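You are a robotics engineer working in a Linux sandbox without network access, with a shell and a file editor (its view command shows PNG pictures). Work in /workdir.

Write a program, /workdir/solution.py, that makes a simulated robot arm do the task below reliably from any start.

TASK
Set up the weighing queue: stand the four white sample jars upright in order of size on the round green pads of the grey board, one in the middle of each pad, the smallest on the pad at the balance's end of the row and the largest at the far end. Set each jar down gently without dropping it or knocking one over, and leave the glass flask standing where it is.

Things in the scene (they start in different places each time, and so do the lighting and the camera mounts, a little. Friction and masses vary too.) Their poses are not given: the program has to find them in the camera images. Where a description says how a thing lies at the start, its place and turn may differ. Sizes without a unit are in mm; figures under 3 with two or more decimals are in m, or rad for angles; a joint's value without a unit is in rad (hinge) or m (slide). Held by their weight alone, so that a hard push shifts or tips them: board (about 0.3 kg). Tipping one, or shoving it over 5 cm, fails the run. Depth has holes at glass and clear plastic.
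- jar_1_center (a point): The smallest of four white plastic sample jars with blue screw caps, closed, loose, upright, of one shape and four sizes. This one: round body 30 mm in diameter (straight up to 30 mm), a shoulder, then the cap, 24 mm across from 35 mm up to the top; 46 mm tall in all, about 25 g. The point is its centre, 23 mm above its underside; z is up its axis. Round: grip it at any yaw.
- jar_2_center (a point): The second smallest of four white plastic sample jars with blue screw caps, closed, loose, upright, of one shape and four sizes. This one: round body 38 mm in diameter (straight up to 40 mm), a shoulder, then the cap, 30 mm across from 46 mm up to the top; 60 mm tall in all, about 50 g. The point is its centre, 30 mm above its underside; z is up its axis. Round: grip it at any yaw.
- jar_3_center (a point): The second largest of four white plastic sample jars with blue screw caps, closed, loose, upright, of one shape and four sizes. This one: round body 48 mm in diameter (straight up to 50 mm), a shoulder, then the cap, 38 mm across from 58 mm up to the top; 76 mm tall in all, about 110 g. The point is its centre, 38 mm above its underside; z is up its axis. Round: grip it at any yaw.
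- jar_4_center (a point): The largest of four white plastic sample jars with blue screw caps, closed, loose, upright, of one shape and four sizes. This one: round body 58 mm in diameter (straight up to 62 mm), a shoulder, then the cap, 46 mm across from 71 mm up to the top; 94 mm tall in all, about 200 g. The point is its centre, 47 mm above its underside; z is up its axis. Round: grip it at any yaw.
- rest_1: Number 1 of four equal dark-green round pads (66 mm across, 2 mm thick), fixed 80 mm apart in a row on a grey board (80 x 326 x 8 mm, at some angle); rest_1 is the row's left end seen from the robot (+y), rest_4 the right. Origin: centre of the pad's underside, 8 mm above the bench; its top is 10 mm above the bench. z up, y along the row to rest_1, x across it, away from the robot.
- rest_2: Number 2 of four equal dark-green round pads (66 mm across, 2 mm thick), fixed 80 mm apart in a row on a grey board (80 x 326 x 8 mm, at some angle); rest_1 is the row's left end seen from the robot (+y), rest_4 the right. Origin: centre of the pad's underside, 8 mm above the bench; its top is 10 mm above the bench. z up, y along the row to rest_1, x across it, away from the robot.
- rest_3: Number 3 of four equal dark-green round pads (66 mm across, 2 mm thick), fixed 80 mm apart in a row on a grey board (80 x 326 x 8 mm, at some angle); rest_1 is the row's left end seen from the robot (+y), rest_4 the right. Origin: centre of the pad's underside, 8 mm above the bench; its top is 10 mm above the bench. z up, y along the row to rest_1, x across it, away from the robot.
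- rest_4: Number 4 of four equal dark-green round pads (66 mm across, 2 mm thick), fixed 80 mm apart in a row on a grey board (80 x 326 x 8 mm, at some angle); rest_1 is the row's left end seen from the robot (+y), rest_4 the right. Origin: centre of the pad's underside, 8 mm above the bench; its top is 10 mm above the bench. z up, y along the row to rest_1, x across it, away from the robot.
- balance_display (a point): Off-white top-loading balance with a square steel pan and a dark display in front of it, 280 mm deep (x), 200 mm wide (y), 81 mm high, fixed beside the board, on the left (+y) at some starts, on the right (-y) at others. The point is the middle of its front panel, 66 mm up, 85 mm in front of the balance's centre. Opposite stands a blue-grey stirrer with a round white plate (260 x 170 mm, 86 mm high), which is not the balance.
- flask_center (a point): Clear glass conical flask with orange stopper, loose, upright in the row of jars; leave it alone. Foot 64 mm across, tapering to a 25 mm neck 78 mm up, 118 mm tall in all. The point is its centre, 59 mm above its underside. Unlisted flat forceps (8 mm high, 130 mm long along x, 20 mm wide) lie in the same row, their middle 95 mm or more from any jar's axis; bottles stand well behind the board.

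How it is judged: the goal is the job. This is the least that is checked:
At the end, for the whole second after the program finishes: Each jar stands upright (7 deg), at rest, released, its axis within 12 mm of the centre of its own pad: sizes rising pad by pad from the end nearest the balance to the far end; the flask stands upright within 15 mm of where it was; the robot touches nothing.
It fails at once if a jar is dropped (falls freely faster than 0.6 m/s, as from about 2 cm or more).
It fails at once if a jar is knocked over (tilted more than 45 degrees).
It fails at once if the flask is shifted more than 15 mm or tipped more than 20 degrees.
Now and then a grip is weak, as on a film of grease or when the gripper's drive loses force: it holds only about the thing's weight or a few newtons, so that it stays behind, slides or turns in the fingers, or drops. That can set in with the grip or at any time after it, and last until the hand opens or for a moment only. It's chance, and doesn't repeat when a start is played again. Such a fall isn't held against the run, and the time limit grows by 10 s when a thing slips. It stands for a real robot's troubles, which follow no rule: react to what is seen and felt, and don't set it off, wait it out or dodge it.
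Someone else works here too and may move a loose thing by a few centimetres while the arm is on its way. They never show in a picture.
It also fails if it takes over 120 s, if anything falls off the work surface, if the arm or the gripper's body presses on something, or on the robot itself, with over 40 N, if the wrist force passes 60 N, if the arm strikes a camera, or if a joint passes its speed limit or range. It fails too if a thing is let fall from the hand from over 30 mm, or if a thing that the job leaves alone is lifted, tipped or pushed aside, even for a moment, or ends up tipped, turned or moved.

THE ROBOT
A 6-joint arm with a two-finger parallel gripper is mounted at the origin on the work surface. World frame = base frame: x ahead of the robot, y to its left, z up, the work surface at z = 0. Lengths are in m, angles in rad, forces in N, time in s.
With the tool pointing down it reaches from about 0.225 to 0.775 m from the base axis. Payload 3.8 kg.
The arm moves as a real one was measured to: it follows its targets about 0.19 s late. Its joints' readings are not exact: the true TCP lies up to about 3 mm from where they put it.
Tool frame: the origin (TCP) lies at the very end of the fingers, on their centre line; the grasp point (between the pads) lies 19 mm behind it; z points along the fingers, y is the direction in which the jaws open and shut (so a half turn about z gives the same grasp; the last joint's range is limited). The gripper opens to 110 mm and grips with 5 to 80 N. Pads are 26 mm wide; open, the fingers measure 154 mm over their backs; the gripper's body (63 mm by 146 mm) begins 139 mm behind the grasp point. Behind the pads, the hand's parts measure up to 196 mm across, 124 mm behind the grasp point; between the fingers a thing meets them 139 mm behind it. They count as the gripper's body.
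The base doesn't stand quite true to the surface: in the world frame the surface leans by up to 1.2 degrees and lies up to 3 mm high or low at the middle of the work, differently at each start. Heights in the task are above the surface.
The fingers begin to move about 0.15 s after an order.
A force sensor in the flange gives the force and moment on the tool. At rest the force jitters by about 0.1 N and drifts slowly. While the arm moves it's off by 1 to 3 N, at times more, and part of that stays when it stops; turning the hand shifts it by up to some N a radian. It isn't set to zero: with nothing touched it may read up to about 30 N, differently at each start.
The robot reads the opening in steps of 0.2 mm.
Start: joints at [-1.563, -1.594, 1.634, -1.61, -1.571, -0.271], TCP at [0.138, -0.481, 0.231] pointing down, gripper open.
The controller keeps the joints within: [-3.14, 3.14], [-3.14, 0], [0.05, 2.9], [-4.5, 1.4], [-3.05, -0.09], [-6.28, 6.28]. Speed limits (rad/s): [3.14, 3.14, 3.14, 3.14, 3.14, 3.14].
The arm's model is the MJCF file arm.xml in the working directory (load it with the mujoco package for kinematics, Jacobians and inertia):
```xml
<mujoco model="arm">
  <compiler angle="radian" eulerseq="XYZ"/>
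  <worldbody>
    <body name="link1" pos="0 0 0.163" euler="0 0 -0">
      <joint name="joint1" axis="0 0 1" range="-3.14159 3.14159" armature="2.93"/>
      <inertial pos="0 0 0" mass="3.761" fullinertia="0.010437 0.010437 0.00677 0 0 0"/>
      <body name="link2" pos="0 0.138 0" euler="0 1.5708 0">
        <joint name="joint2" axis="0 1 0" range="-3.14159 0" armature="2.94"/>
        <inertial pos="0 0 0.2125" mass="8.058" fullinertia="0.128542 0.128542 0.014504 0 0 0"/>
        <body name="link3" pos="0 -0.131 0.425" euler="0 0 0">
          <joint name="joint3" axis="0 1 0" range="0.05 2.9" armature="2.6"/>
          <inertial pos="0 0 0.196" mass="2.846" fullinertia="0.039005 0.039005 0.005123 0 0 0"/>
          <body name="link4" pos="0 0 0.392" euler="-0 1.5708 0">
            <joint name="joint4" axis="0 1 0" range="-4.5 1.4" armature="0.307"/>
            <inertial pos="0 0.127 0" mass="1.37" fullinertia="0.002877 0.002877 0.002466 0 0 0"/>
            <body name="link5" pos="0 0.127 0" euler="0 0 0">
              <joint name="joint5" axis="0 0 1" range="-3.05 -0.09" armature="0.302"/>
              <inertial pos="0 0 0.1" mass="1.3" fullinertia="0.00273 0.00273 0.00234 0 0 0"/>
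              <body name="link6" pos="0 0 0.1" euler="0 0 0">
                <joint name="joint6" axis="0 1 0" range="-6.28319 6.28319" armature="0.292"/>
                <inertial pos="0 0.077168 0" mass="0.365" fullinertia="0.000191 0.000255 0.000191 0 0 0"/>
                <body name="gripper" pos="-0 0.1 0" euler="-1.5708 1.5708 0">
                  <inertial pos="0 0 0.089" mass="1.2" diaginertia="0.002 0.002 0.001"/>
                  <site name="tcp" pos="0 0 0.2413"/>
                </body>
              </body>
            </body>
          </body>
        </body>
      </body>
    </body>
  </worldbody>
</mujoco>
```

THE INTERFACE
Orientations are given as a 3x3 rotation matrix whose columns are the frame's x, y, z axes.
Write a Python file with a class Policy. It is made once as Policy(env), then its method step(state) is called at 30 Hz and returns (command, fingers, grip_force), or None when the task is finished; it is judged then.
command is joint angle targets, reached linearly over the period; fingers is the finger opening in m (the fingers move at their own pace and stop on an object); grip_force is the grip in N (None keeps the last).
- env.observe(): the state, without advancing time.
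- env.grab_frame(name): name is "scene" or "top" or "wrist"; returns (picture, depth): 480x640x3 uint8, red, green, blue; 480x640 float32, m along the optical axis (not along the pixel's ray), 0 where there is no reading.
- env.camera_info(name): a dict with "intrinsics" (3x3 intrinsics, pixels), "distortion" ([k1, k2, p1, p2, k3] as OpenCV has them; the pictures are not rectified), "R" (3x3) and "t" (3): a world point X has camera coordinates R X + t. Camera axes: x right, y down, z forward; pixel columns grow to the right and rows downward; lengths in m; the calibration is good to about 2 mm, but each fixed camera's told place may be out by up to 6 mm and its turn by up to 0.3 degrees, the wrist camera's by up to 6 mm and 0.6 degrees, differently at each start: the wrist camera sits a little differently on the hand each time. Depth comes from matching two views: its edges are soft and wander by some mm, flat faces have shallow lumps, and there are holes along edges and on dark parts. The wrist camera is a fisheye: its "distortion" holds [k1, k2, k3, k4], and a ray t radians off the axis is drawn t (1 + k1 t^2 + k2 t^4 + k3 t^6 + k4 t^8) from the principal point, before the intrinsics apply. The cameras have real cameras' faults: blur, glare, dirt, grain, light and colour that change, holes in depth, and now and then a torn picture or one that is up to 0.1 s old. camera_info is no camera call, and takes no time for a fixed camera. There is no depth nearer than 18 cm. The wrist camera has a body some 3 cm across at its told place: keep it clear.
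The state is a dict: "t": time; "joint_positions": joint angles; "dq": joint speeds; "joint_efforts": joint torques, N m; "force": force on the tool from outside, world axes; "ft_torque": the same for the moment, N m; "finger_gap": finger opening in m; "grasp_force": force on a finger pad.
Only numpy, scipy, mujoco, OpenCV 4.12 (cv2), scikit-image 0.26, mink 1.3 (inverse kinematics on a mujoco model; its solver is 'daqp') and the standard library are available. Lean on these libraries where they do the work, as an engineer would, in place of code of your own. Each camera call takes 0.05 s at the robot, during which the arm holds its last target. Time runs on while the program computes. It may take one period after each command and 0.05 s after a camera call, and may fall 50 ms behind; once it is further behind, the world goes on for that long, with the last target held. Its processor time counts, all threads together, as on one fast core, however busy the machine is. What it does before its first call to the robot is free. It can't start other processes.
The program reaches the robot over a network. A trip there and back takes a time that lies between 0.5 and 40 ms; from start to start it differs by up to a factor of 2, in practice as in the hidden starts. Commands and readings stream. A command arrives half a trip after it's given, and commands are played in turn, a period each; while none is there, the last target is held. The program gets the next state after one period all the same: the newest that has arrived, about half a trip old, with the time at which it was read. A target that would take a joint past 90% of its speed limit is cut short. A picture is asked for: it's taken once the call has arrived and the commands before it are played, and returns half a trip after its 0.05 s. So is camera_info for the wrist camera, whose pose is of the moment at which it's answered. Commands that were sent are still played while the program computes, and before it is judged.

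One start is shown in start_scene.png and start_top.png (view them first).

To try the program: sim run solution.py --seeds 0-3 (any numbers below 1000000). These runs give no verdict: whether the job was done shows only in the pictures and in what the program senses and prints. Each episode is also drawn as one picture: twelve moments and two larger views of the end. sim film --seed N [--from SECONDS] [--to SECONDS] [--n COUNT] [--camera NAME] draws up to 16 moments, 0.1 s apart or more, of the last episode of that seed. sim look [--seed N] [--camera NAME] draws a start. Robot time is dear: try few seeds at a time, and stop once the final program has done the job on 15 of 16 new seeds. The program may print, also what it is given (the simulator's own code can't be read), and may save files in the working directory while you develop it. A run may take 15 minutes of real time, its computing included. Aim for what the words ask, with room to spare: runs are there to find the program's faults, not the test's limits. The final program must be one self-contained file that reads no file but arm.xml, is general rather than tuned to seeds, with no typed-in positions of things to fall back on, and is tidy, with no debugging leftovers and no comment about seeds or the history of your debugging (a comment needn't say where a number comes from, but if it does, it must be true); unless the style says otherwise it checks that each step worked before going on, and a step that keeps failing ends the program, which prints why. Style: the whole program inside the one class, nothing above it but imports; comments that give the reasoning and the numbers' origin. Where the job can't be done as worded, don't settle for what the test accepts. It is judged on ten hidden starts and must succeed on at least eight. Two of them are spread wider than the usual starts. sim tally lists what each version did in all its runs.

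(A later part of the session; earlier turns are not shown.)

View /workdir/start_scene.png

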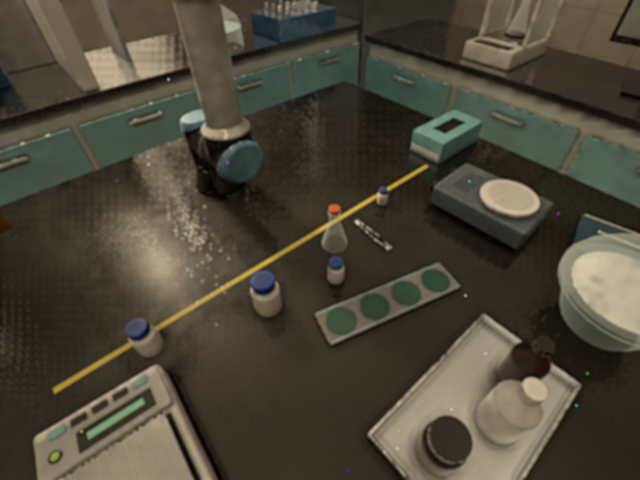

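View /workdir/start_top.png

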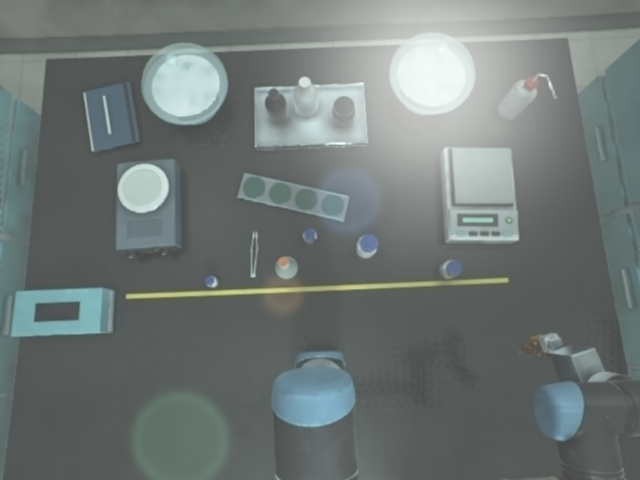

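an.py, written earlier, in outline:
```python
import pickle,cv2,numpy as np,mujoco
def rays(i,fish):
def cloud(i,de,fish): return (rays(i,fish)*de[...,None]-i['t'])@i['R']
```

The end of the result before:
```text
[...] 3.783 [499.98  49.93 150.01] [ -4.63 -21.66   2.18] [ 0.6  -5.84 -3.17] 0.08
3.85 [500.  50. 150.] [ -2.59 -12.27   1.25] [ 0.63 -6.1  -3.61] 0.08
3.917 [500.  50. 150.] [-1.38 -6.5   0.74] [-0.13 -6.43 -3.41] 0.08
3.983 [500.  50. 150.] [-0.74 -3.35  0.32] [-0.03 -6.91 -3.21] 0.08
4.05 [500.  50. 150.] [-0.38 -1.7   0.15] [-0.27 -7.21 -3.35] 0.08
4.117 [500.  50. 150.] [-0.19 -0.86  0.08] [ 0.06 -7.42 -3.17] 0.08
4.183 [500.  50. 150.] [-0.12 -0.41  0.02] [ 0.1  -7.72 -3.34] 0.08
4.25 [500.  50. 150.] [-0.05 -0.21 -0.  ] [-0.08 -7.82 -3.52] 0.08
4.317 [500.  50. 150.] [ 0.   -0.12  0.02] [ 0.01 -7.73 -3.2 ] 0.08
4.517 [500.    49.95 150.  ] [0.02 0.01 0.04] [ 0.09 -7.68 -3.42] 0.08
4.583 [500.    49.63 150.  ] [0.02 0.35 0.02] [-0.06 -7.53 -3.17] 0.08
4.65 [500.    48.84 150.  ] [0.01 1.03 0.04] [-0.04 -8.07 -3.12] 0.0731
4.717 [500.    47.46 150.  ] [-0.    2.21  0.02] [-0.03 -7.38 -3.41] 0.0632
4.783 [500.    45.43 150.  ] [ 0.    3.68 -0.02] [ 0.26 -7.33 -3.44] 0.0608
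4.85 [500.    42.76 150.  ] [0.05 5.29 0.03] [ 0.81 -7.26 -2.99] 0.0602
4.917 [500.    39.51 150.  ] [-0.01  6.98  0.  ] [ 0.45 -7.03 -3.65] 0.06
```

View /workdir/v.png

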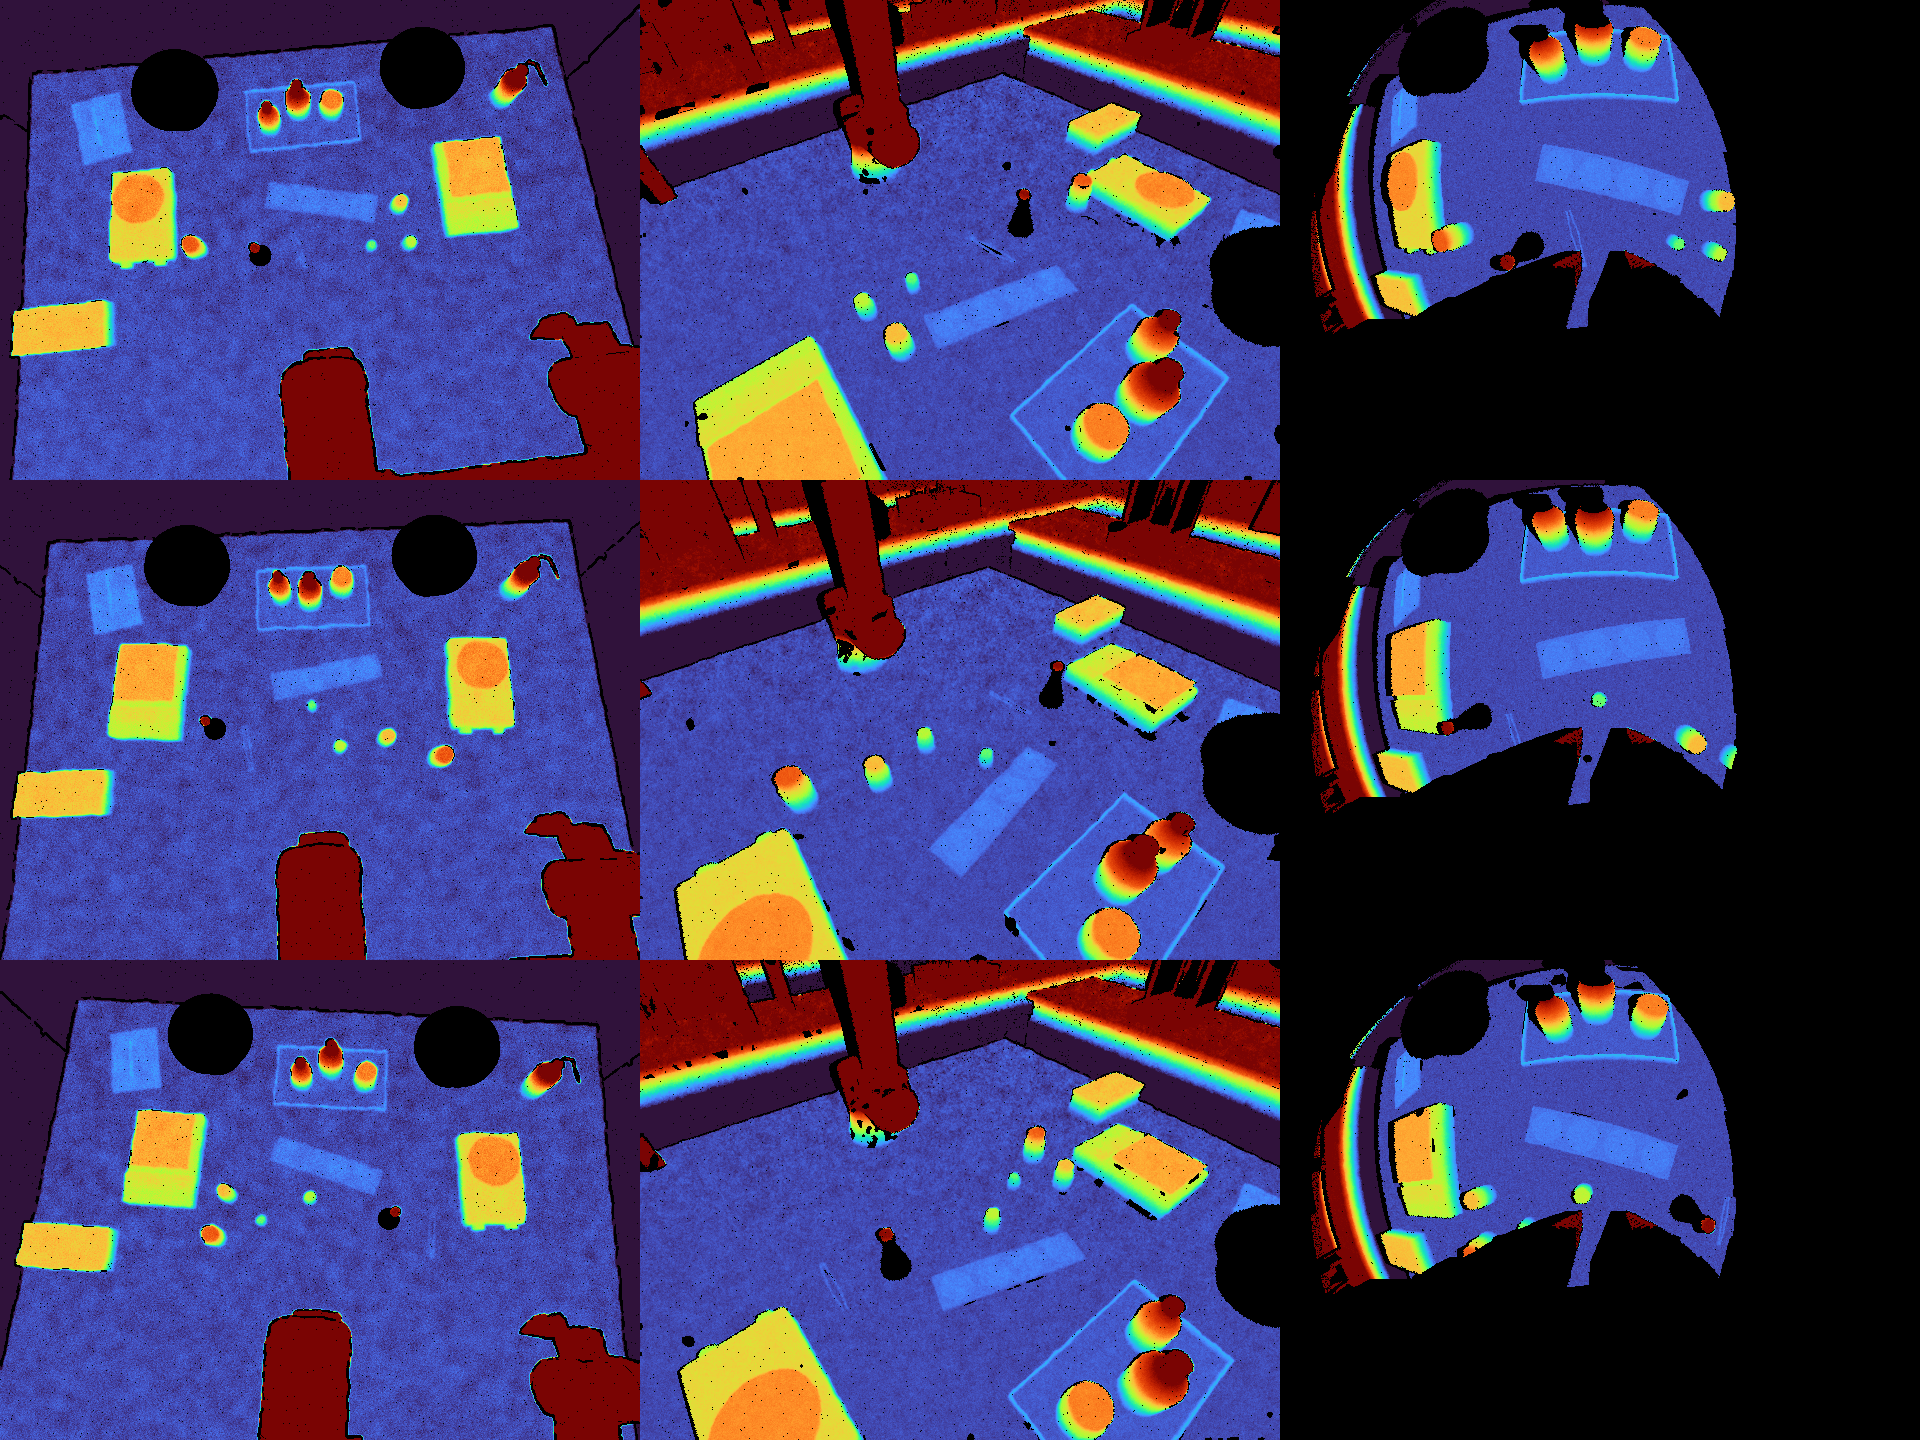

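```bash
cd /workdir; cat > an2.py <<'E'
from an import *
np.set_printoptions(precision=1,suppress=True,linewidth=200)
def level(P,de):
    m=(de>0)&(P[...,0]>.3)&(P[...,0]<.75)&(abs(P[...,1])<.4)&(abs(P[...,2])<.03)
    Q=P[m];A=np.c_[Q[:,0]-.5,Q[:,1],np.ones(len(Q))];g=np.ones(len(Q),bool)
    for th in(.01,.006,.004,.004):
        c=np.linalg.lstsq(A[g],Q[g,2],rcond=None)[0];e=Q[:,2]-A@c;g=abs(e)<th
    P=P.copy();P[...,2]-=c[0]*(P[...,0]-.5)+c[1]*P[...,1]+c[2];P[de==0]=-1;return P
T=[(.046,.012),(.06,.015),(.076,.019),(.094,.023),(.118,.013)]
for k in (2,4,6):
    d=pickle.load(open(f'data/p{k}.pkl','rb'))
    for n,i,(im,de) in [('top',d['top_i'],d['top'][0]),('scene',d['scene_i'],d['scene'][0])]+[('w',w[1],w[0][0]) for w in d['w'][1:]]:
        P=level(cloud(i,de,n=='w'),de);h=P[...,2]
        ws=(P[...,0]>.25)&(P[...,0]<.75)&(abs(P[...,1])<.55)
        A=P[ws&(h>.03)&(h<.135)]
        for j,(H,r) in enumerate(T):
            N,L,S,C=cv2.connectedComponentsWithStats((ws&(abs(h-H)<.006)).astype('u1'))
            for l in range(1,N):
                if S[l,4]<8 or S[l,4]>2000: continue
                Q=P[L==l];c=Q.mean(0);rr=np.sqrt(np.linalg.eigvalsh(np.cov(Q[:,:2].T)))*2/r
                near=A[np.hypot(*(A[:,:2]-c[:2]).T)<r+.008]
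                hi=(near[:,2]>H+.009).sum()
                if hi>.2*len(Q) or rr[1]>1.6:continue
                col=np.median(im[L==l],0)
                print(k,n,j,S[l,4],c*1000,np.round(rr*100),hi,col)
E
python an2.py
python - <<'E'
import pickle,cv2,numpy as np
d=pickle.load(open('/workdir/data/p7.pkl','rb'))
a=cv2.resize(d['w'][1][0][0][0][170:340,170:470,::-1],None,fx=4,fy=4,interpolation=cv2.INTER_CUBIC)
b=cv2.resize(d['w'][3][0][0][0][170:340,170:470,::-1],None,fx=4,fy=4,interpolation=cv2.INTER_CUBIC)
cv2.imwrite('/workdir/v.png',np.vstack([a,b]))
E
```

View /workdir/v.png

View /workdir/pics/film_8_1.png

```text
2 top 0 42 [ 478.6 -152.5   45.2] [83. 92.] 0 [ 92. 117. 156.]
2 top 1 71 [ 473.3 -261.    59.5] [85. 94.] 0 [ 94. 115. 166.]
2 top 2 15 [745.6 414.6  71.3] [28. 69.] 0 [132. 153. 158.]
2 top 2 105 [ 588.1 -245.8   74.5] [86. 92.] 0 [111. 137. 192.]
2 top 2 10 [527.7 454.5  71.7] [26. 43.] 0 [129.5 150.  158. ]
2 top 2 19 [512.6 411.7  71.8] [42. 51.] 0 [130. 154. 160.]
2 top 3 18 [718.4 494.8  89.1] [43. 52.] 0 [239.  246.5 243. ]
2 top 3 50 [690.5 438.6  89.6] [75. 86.] 0 [243. 249. 246.]
2 top 3 8 [652.1 476.6  90.3] [19. 49.] 0 [241.  248.5 245. ]
2 top 3 60 [629.6 483.8  89.5] [68. 83.] 0 [240. 247. 243.]
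2 top 3 8 [640.9 501.6  89.6] [29. 31.] 0 [239.5 247.  243. ]
2 top 3 192 [520.5 336.4  94.1] [87. 98.] 0 [ 88. 117. 180.]
2 top 4 63 [486.5 161.4 116.7] [ 84. 104.] 0 [229. 183. 138.]
2 scene 0 86 [ 474.7 -152.1   45. ] [ 90. 114.] 0 [140.5 162.5 213. ]
2 scene 1 165 [ 470.3 -261.2   59.7] [ 97. 108.] 0 [155. 176. 222.]
2 scene 2 339 [ 584.4 -247.3   75.4] [ 97. 103.] 0 [131. 156. 212.]
2 scene 3 160 [518.2 334.7  93.8] [ 96. 100.] 0 [ 78. 111. 186.]
2 scene 3 22 [654.1 465.8  88.5] [29. 88.] 0 [248. 251. 244.]
2 scene 3 10 [648.6 431.5  88.7] [23. 50.] 0 [249.5 252.  246. ]
2 scene 4 65 [482.  160.  115.7] [ 91. 114.] 0 [255. 196. 113.]
2 w 0 126 [ 491.4 -155.5   45.6] [100. 102.] 0 [110. 132. 201.]
2 w 1 173 [ 471.8 -254.4   59.5] [ 98. 108.] 0 [104. 127. 196.]
2 w 2 284 [ 584.7 -238.4   75.6] [ 99. 103.] 0 [107. 130. 199.]
2 w 4 57 [485.8 165.1 117.1] [42. 98.] 0 [237. 148. 101.]
2 w 0 95 [ 489.6 -161.    45.4] [ 93. 105.] 0 [105. 127. 193.]
2 w 1 124 [ 469.8 -260.3   59.1] [100. 112.] 0 [ 95.  116.  176.5]
2 w 2 239 [ 583.2 -244.3   75.6] [ 98. 103.] 0 [ 96. 118. 185.]
2 w 2 30 [577.6 532.1  71.4] [ 78. 121.] 6 [145.5 155.  158.5]
2 w 3 268 [508.7 334.5  93.5] [ 99. 107.] 0 [ 98.  119.  185.5]
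2 w 4 152 [477.2 159.2 117. ] [ 94. 105.] 0 [249. 154. 104.]
2 w 2 11 [499.5 527.5  70.6] [38. 43.] 0 [162. 174. 180.]
2 w 3 440 [512.8 332.8  93.5] [101. 105.] 0 [111. 135. 210.]
2 w 4 228 [481.5 156.9 117.5] [ 91. 102.] 0 [255. 169. 115.]
4 top 0 44 [432.2 172.2  45.2] [ 77. 106.] 0 [203.5 224.  242. ]
4 top 1 62 [505.4  39.9  57.6] [76. 95.] 0 [170.5 197.5 233. ]
4 top 2 9 [514.2 395.6  71.6] [32. 47.] 0 [233. 244. 229.]
4 top 2 117 [502.5 276.9  75.3] [84. 97.] 0 [180. 204. 238.]
4 top 2 58 [ 480.7 -412.2   71.3] [ 73. 131.] 0 [219.  238.5 241.5]
4 top 3 10 [ 617.9 -441.8   89.5] [20. 52.] 0 [239.5 249.  245. ]
4 top 3 11 [ 612.6 -457.3   89.1] [31. 37.] 0 [238. 247. 243.]
4 top 3 26 [ 604.4 -475.    89.9] [52. 56.] 0 [236.  247.  242.5]
4 top 3 193 [378.5 296.7  93.4] [86. 99.] 0 [193. 224. 248.]
4 top 4 64 [ 462.1 -187.5  117.4] [89. 98.] 0 [251. 243. 215.]
4 scene 0 39 [438.6 165.8  44.2] [ 82. 105.] 0 [ 75.  96. 156.]
4 scene 1 109 [511.9  31.   59.4] [ 93. 101.] 0 [ 91. 108. 160.]
4 scene 2 122 [509.  269.   74.9] [ 95. 105.] 0 [ 76.  96. 156.]
4 scene 2 24 [ 480.3 -438.4   70.7] [34. 37.] 0 [113.  122.  124.5]
4 scene 2 9 [ 518.8 -402.4   70.7] [ 9. 38.] 0 [113. 121. 123.]
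4 scene 2 9 [ 477.9 -459.7   70.7] [ 8. 35.] 0 [111. 121. 122.]
4 scene 2 65 [ 528.5 -408.3   70.7] [43. 82.] 0 [110. 118. 121.]
4 scene 2 8 [ 480.8 -467.4   70.7] [19. 29.] 0 [108.  117.  119.5]
4 scene 2 10 [ 485.1 -475.    70.9] [12. 36.] 0 [107.5 115.5 117.5]
4 scene 2 10 [ 481.4 -481.8   70.9] [15. 27.] 0 [105. 114. 116.]
4 scene 2 13 [ 479.8 -501.9   70.9] [20. 35.] 0 [102. 112. 114.]
4 scene 2 18 [ 485.8 -506.4   70.6] [21. 50.] 0 [102. 111. 114.]
4 scene 2 10 [ 558.2 -405.4   70.8] [17. 20.] 0 [108.  116.5 118.5]
4 scene 2 11 [ 484.6 -543.4   70.8] [15. 44.] 0 [ 99. 108. 110.]
4 scene 2 9 [ 505.9 -511.4   70.9] [10. 32.] 0 [ 93.  99. 101.]
4 scene 2 54 [ 510.5 -547.2   70.9] [ 20. 116.] 0 [102. 111. 113.]
4 scene 2 18 [ 508.3 -529.2   71.3] [13. 33.] 0 [ 95.5 101.5 106.5]
4 scene 2 8 [ 507.7 -543.4   70.7] [11. 24.] 0 [103. 112. 114.]
4 scene 2 8 [ 515.9 -537.4   70.6] [ 9. 33.] 0 [102.5 111.5 113.5]
4 scene 2 17 [ 528.3 -519.3   70.9] [16. 43.] 0 [ 92.  98. 101.]
4 scene 2 24 [ 526.3 -538.2   70.8] [20. 41.] 0 [101. 110. 112.]
4 scene 2 12 [ 536.3 -531.9   70.7] [12. 37.] 0 [100. 109. 111.]
4 scene 2 12 [ 530.7 -547.9   70.9] [11. 25.] 0 [101.  109.5 112. ]
4 scene 2 146 [ 552.  -536.8   70.8] [ 50. 103.] 0 [100. 109. 111.]
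4 scene 2 22 [ 699.4 -394.3   71. ] [23. 25.] 0 [ 93.5 100.  101. ]
4 scene 3 134 [384.2 290.2  92.6] [93. 99.] 0 [ 76.  96. 158.]
4 scene 4 113 [ 468.7 -193.6  116.6] [ 91. 104.] 0 [241. 165. 128.]
4 w 1 185 [509.9  44.8  59.9] [ 95. 102.] 0 [ 98. 121. 191.]
4 w 4 204 [ 471.  -181.7  117.5] [ 93. 109.] 0 [255. 211. 132.]
4 w 0 34 [439.8 171.3  45.3] [ 44. 102.] 0 [110.  133.5 220. ]
4 w 1 195 [509.4  36.9  59.9] [ 99. 103.] 0 [101. 124. 198.]
4 w 2 201 [502.6 272.7  75.7] [100. 102.] 0 [124. 162. 255.]
4 w 3 69 [390.2 296.6  93.2] [38. 87.] 0 [115. 152. 251.]
4 w 4 143 [ 469.1 -188.7  117.2] [ 93. 111.] 0 [255. 209. 130.]
4 w 0 128 [441.2 168.5  45.8] [100. 105.] 0 [133. 167. 255.]
4 w 1 198 [516.1  36.3  60. ] [ 98. 101.] 0 [ 94.  116.5 184. ]
4 w 2 322 [509.1 271.3  76. ] [100. 104.] 0 [123. 161. 255.]
4 w 3 413 [384.3 290.5  93.8] [ 97. 105.] 0 [122. 159. 255.]
6 top 0 44 [ 533.1 -261.2   45.6] [86. 93.] 0 [109. 120. 173.]
6 top 1 85 [419.2 -89.3  59.6] [93. 98.] 0 [118. 135. 192.]
6 top 2 23 [ 543.9 -481.    71.1] [64. 75.] 0 [148. 169. 165.]
6 top 2 61 [495.6 420.5  71.4] [ 75. 136.] 0 [127. 136. 149.]
6 top 2 144 [385.3 267.1  75.9] [ 87. 105.] 0 [ 90.  105.  159.5]
6 top 3 8 [667.8 488.8  89.2] [19. 51.] 0 [235.5 235.  238. ]
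6 top 3 8 [664.2 425.7  88.8] [20. 36.] 0 [243.5 242.5 244.5]
6 top 3 12 [659.4 445.5  89.2] [15. 72.] 0 [239.  238.5 241. ]
6 top 3 34 [638.6 442.2  89.4] [64. 68.] 0 [236. 236. 238.]
6 top 3 14 [639.7 506.7  89.6] [33. 48.] 0 [229.5 229.  232. ]
6 top 3 10 [642.3 489.3  89. ] [19. 46.] 0 [234.5 233.5 236.5]
6 top 3 8 [635.1 467.1  88.8] [19. 50.] 0 [233. 232. 235.]
6 top 3 44 [608.9 498.1  89.3] [52. 79.] 0 [231. 230. 232.]
6 top 3 10 [611.9 515.5  89.8] [15. 63.] 0 [229. 226. 228.]
6 top 3 8 [587.  443.9  89.2] [21. 43.] 0 [244.5 241.  245. ]
6 top 3 215 [448.4  -6.1  93.3] [ 91. 100.] 0 [102. 122. 189.]
6 top 4 59 [487.2 278.7 117.3] [86. 92.] 0 [221. 165. 133.]
6 scene 0 122 [ 538.8 -260.5   45. ] [ 97. 106.] 0 [ 93. 112. 163.]
6 scene 1 109 [424.4 -88.9  58.9] [ 95. 106.] 0 [ 82. 102. 163.]
6 scene 2 9 [497.7 529.3  70.9] [40. 53.] 0 [106. 110. 112.]
6 scene 2 8 [486.  491.5  70.9] [29. 65.] 0 [102. 112. 109.]
6 scene 2 13 [496.1 460.3  70.7] [49. 58.] 0 [102. 111. 111.]
6 scene 2 86 [393.2 270.1  75.2] [93. 94.] 0 [ 71.  86. 137.]
6 scene 2 10 [719.6 415.3  70.8] [19. 45.] 2 [115. 123. 124.]
6 scene 2 9 [ 550.3 -415.8   70.6] [13. 28.] 0 [164. 154. 147.]
6 scene 3 26 [632.5 475.6  89.1] [35. 88.] 0 [222. 220. 204.]
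6 scene 3 22 [666.6 485.9  88.9] [37. 50.] 0 [222. 219. 205.]
6 scene 3 245 [454.7  -5.9  93.7] [ 98. 103.] 0 [ 81.  98. 154.]
6 scene 4 59 [493.2 281.2 117.1] [ 95. 116.] 0 [205. 117.  69.]
6 w 0 110 [ 540.3 -254.5   45.1] [101. 104.] 0 [40.  52.5 95. ]
6 w 1 221 [425.1 -85.3  59.5] [ 97. 102.] 0 [37. 48. 83.]
6 w 3 636 [453.   -3.9  93.8] [ 98. 100.] 0 [32. 48. 92.]
6 w 0 79 [ 541.4 -255.6   45.2] [ 93. 101.] 0 [119. 144. 231.]
6 w 2 45 [708.4 417.6  70.6] [ 89. 110.] 8 [158. 173. 174.]
6 w 2 9 [710.5 535.1  72.1] [ 28. 106.] 0 [200. 170. 153.]
6 w 2 12 [561.5 398.6  70.8] [44. 53.] 0 [152.  167.5 174. ]
6 w 2 29 [513.  531.1  70.5] [ 84. 120.] 0 [142. 152. 154.]
6 w 2 11 [475.2 528.3  70.8] [37. 68.] 0 [145. 157. 169.]
6 w 3 375 [456.2  -0.2  93.8] [ 70. 104.] 0 [124. 150. 233.]
6 w 4 117 [486.5 279.1 117. ] [ 97. 111.] 0 [255. 210. 130.]
6 w 2 33 [563.8 511.4  71.6] [ 49. 152.] 0 [41. 48. 51.]
6 w 2 8 [490.6 433.5  70.7] [18. 39.] 0 [52.  59.5 64.5]
6 w 2 26 [484.7 403.7  70.9] [ 28. 113.] 0 [52.5 59.5 63.5]
6 w 2 40 [497.2 404.6  70.7] [54. 88.] 0 [54. 59. 64.]
6 w 2 8 [517.7 407.5  70.7] [18. 44.] 0 [53.5 62.  67. ]
6 w 2 11 [539.3 395.2  70.8] [21. 44.] 0 [61. 60. 67.]
6 w 2 320 [388.3 267.9  75.5] [ 99. 105.] 0 [35. 49. 92.]
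6 w 3 393 [453.3   3.   93.8] [ 66. 105.] 1 [37. 49. 88.]
6 w 4 188 [487.7 280.4 117.1] [ 93. 111.] 0 [147.  81.  44.]
```

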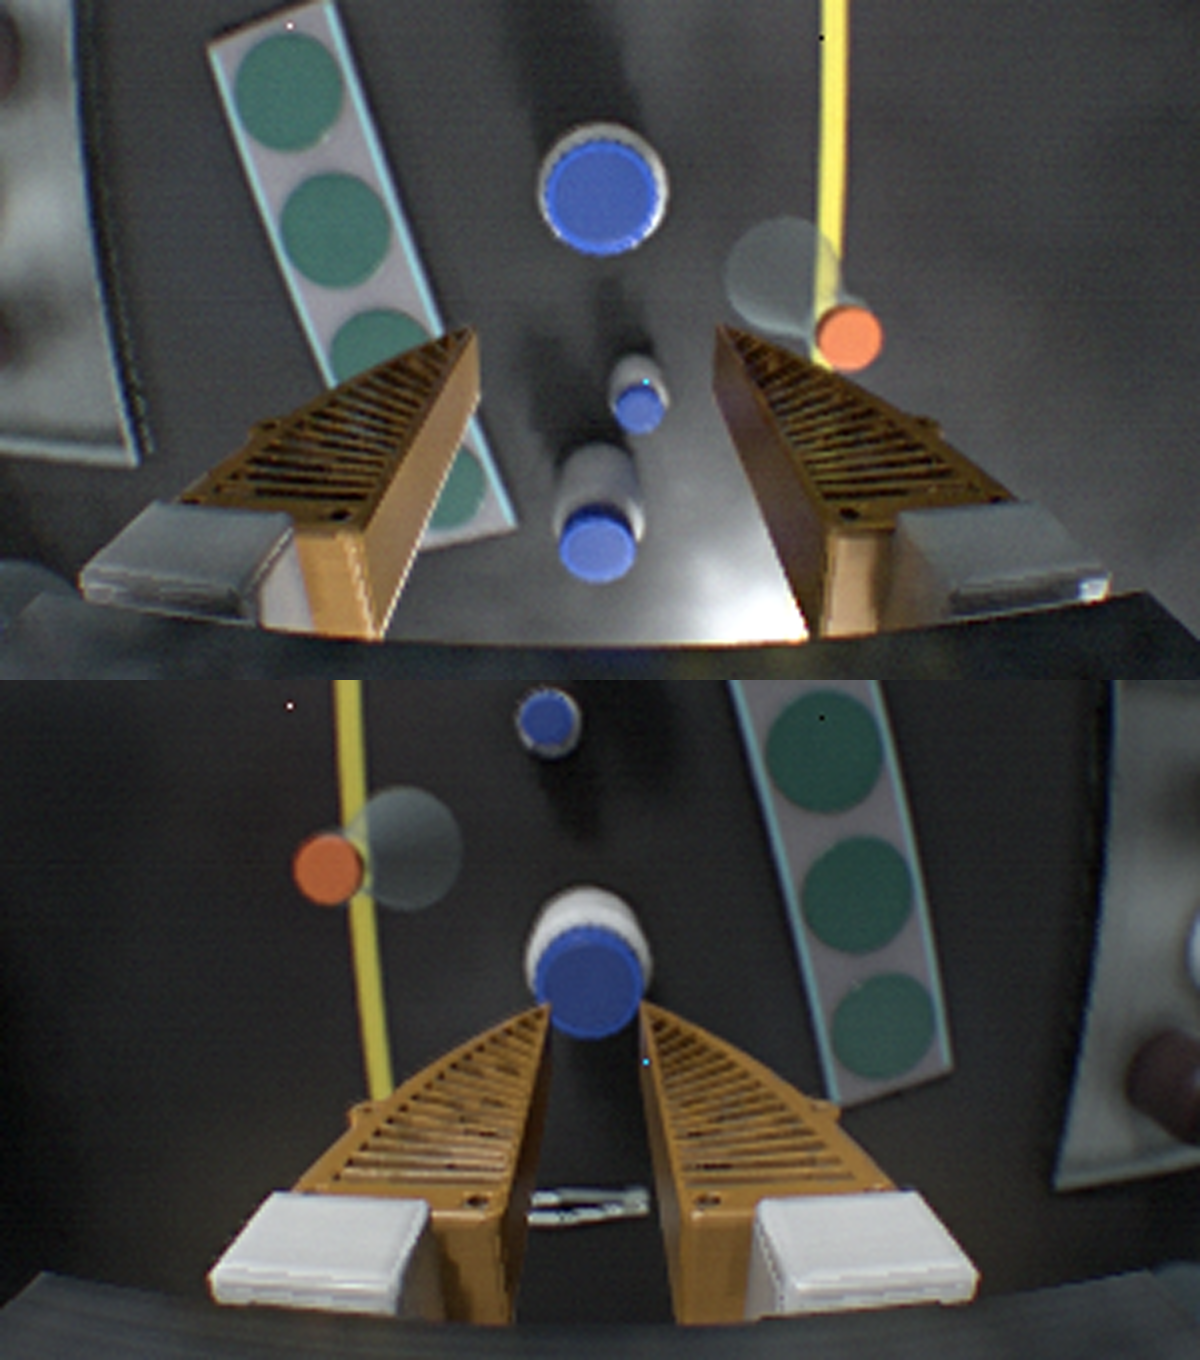

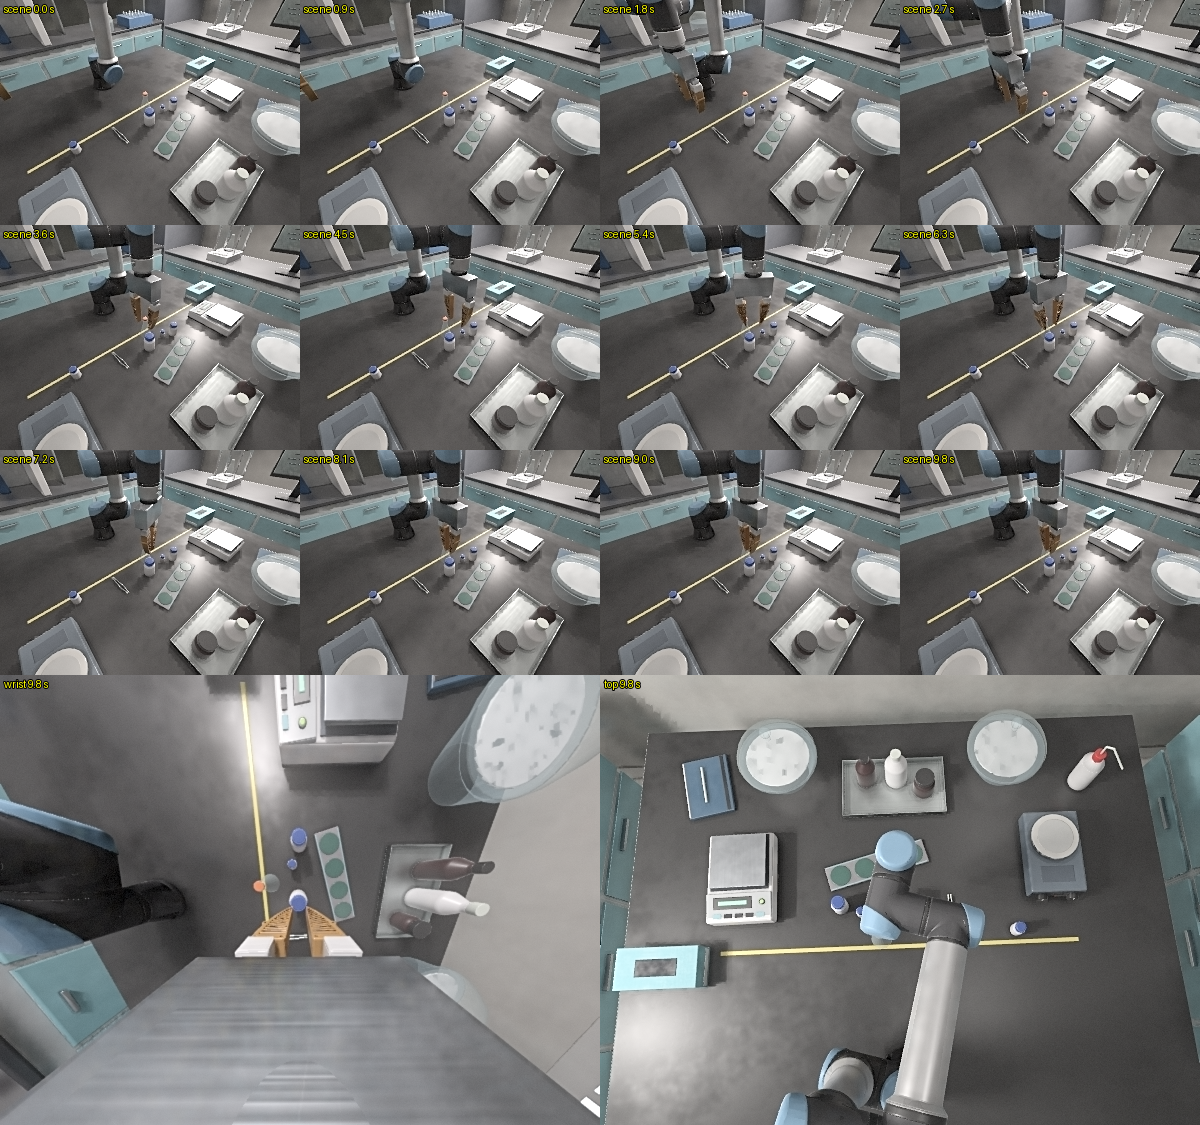

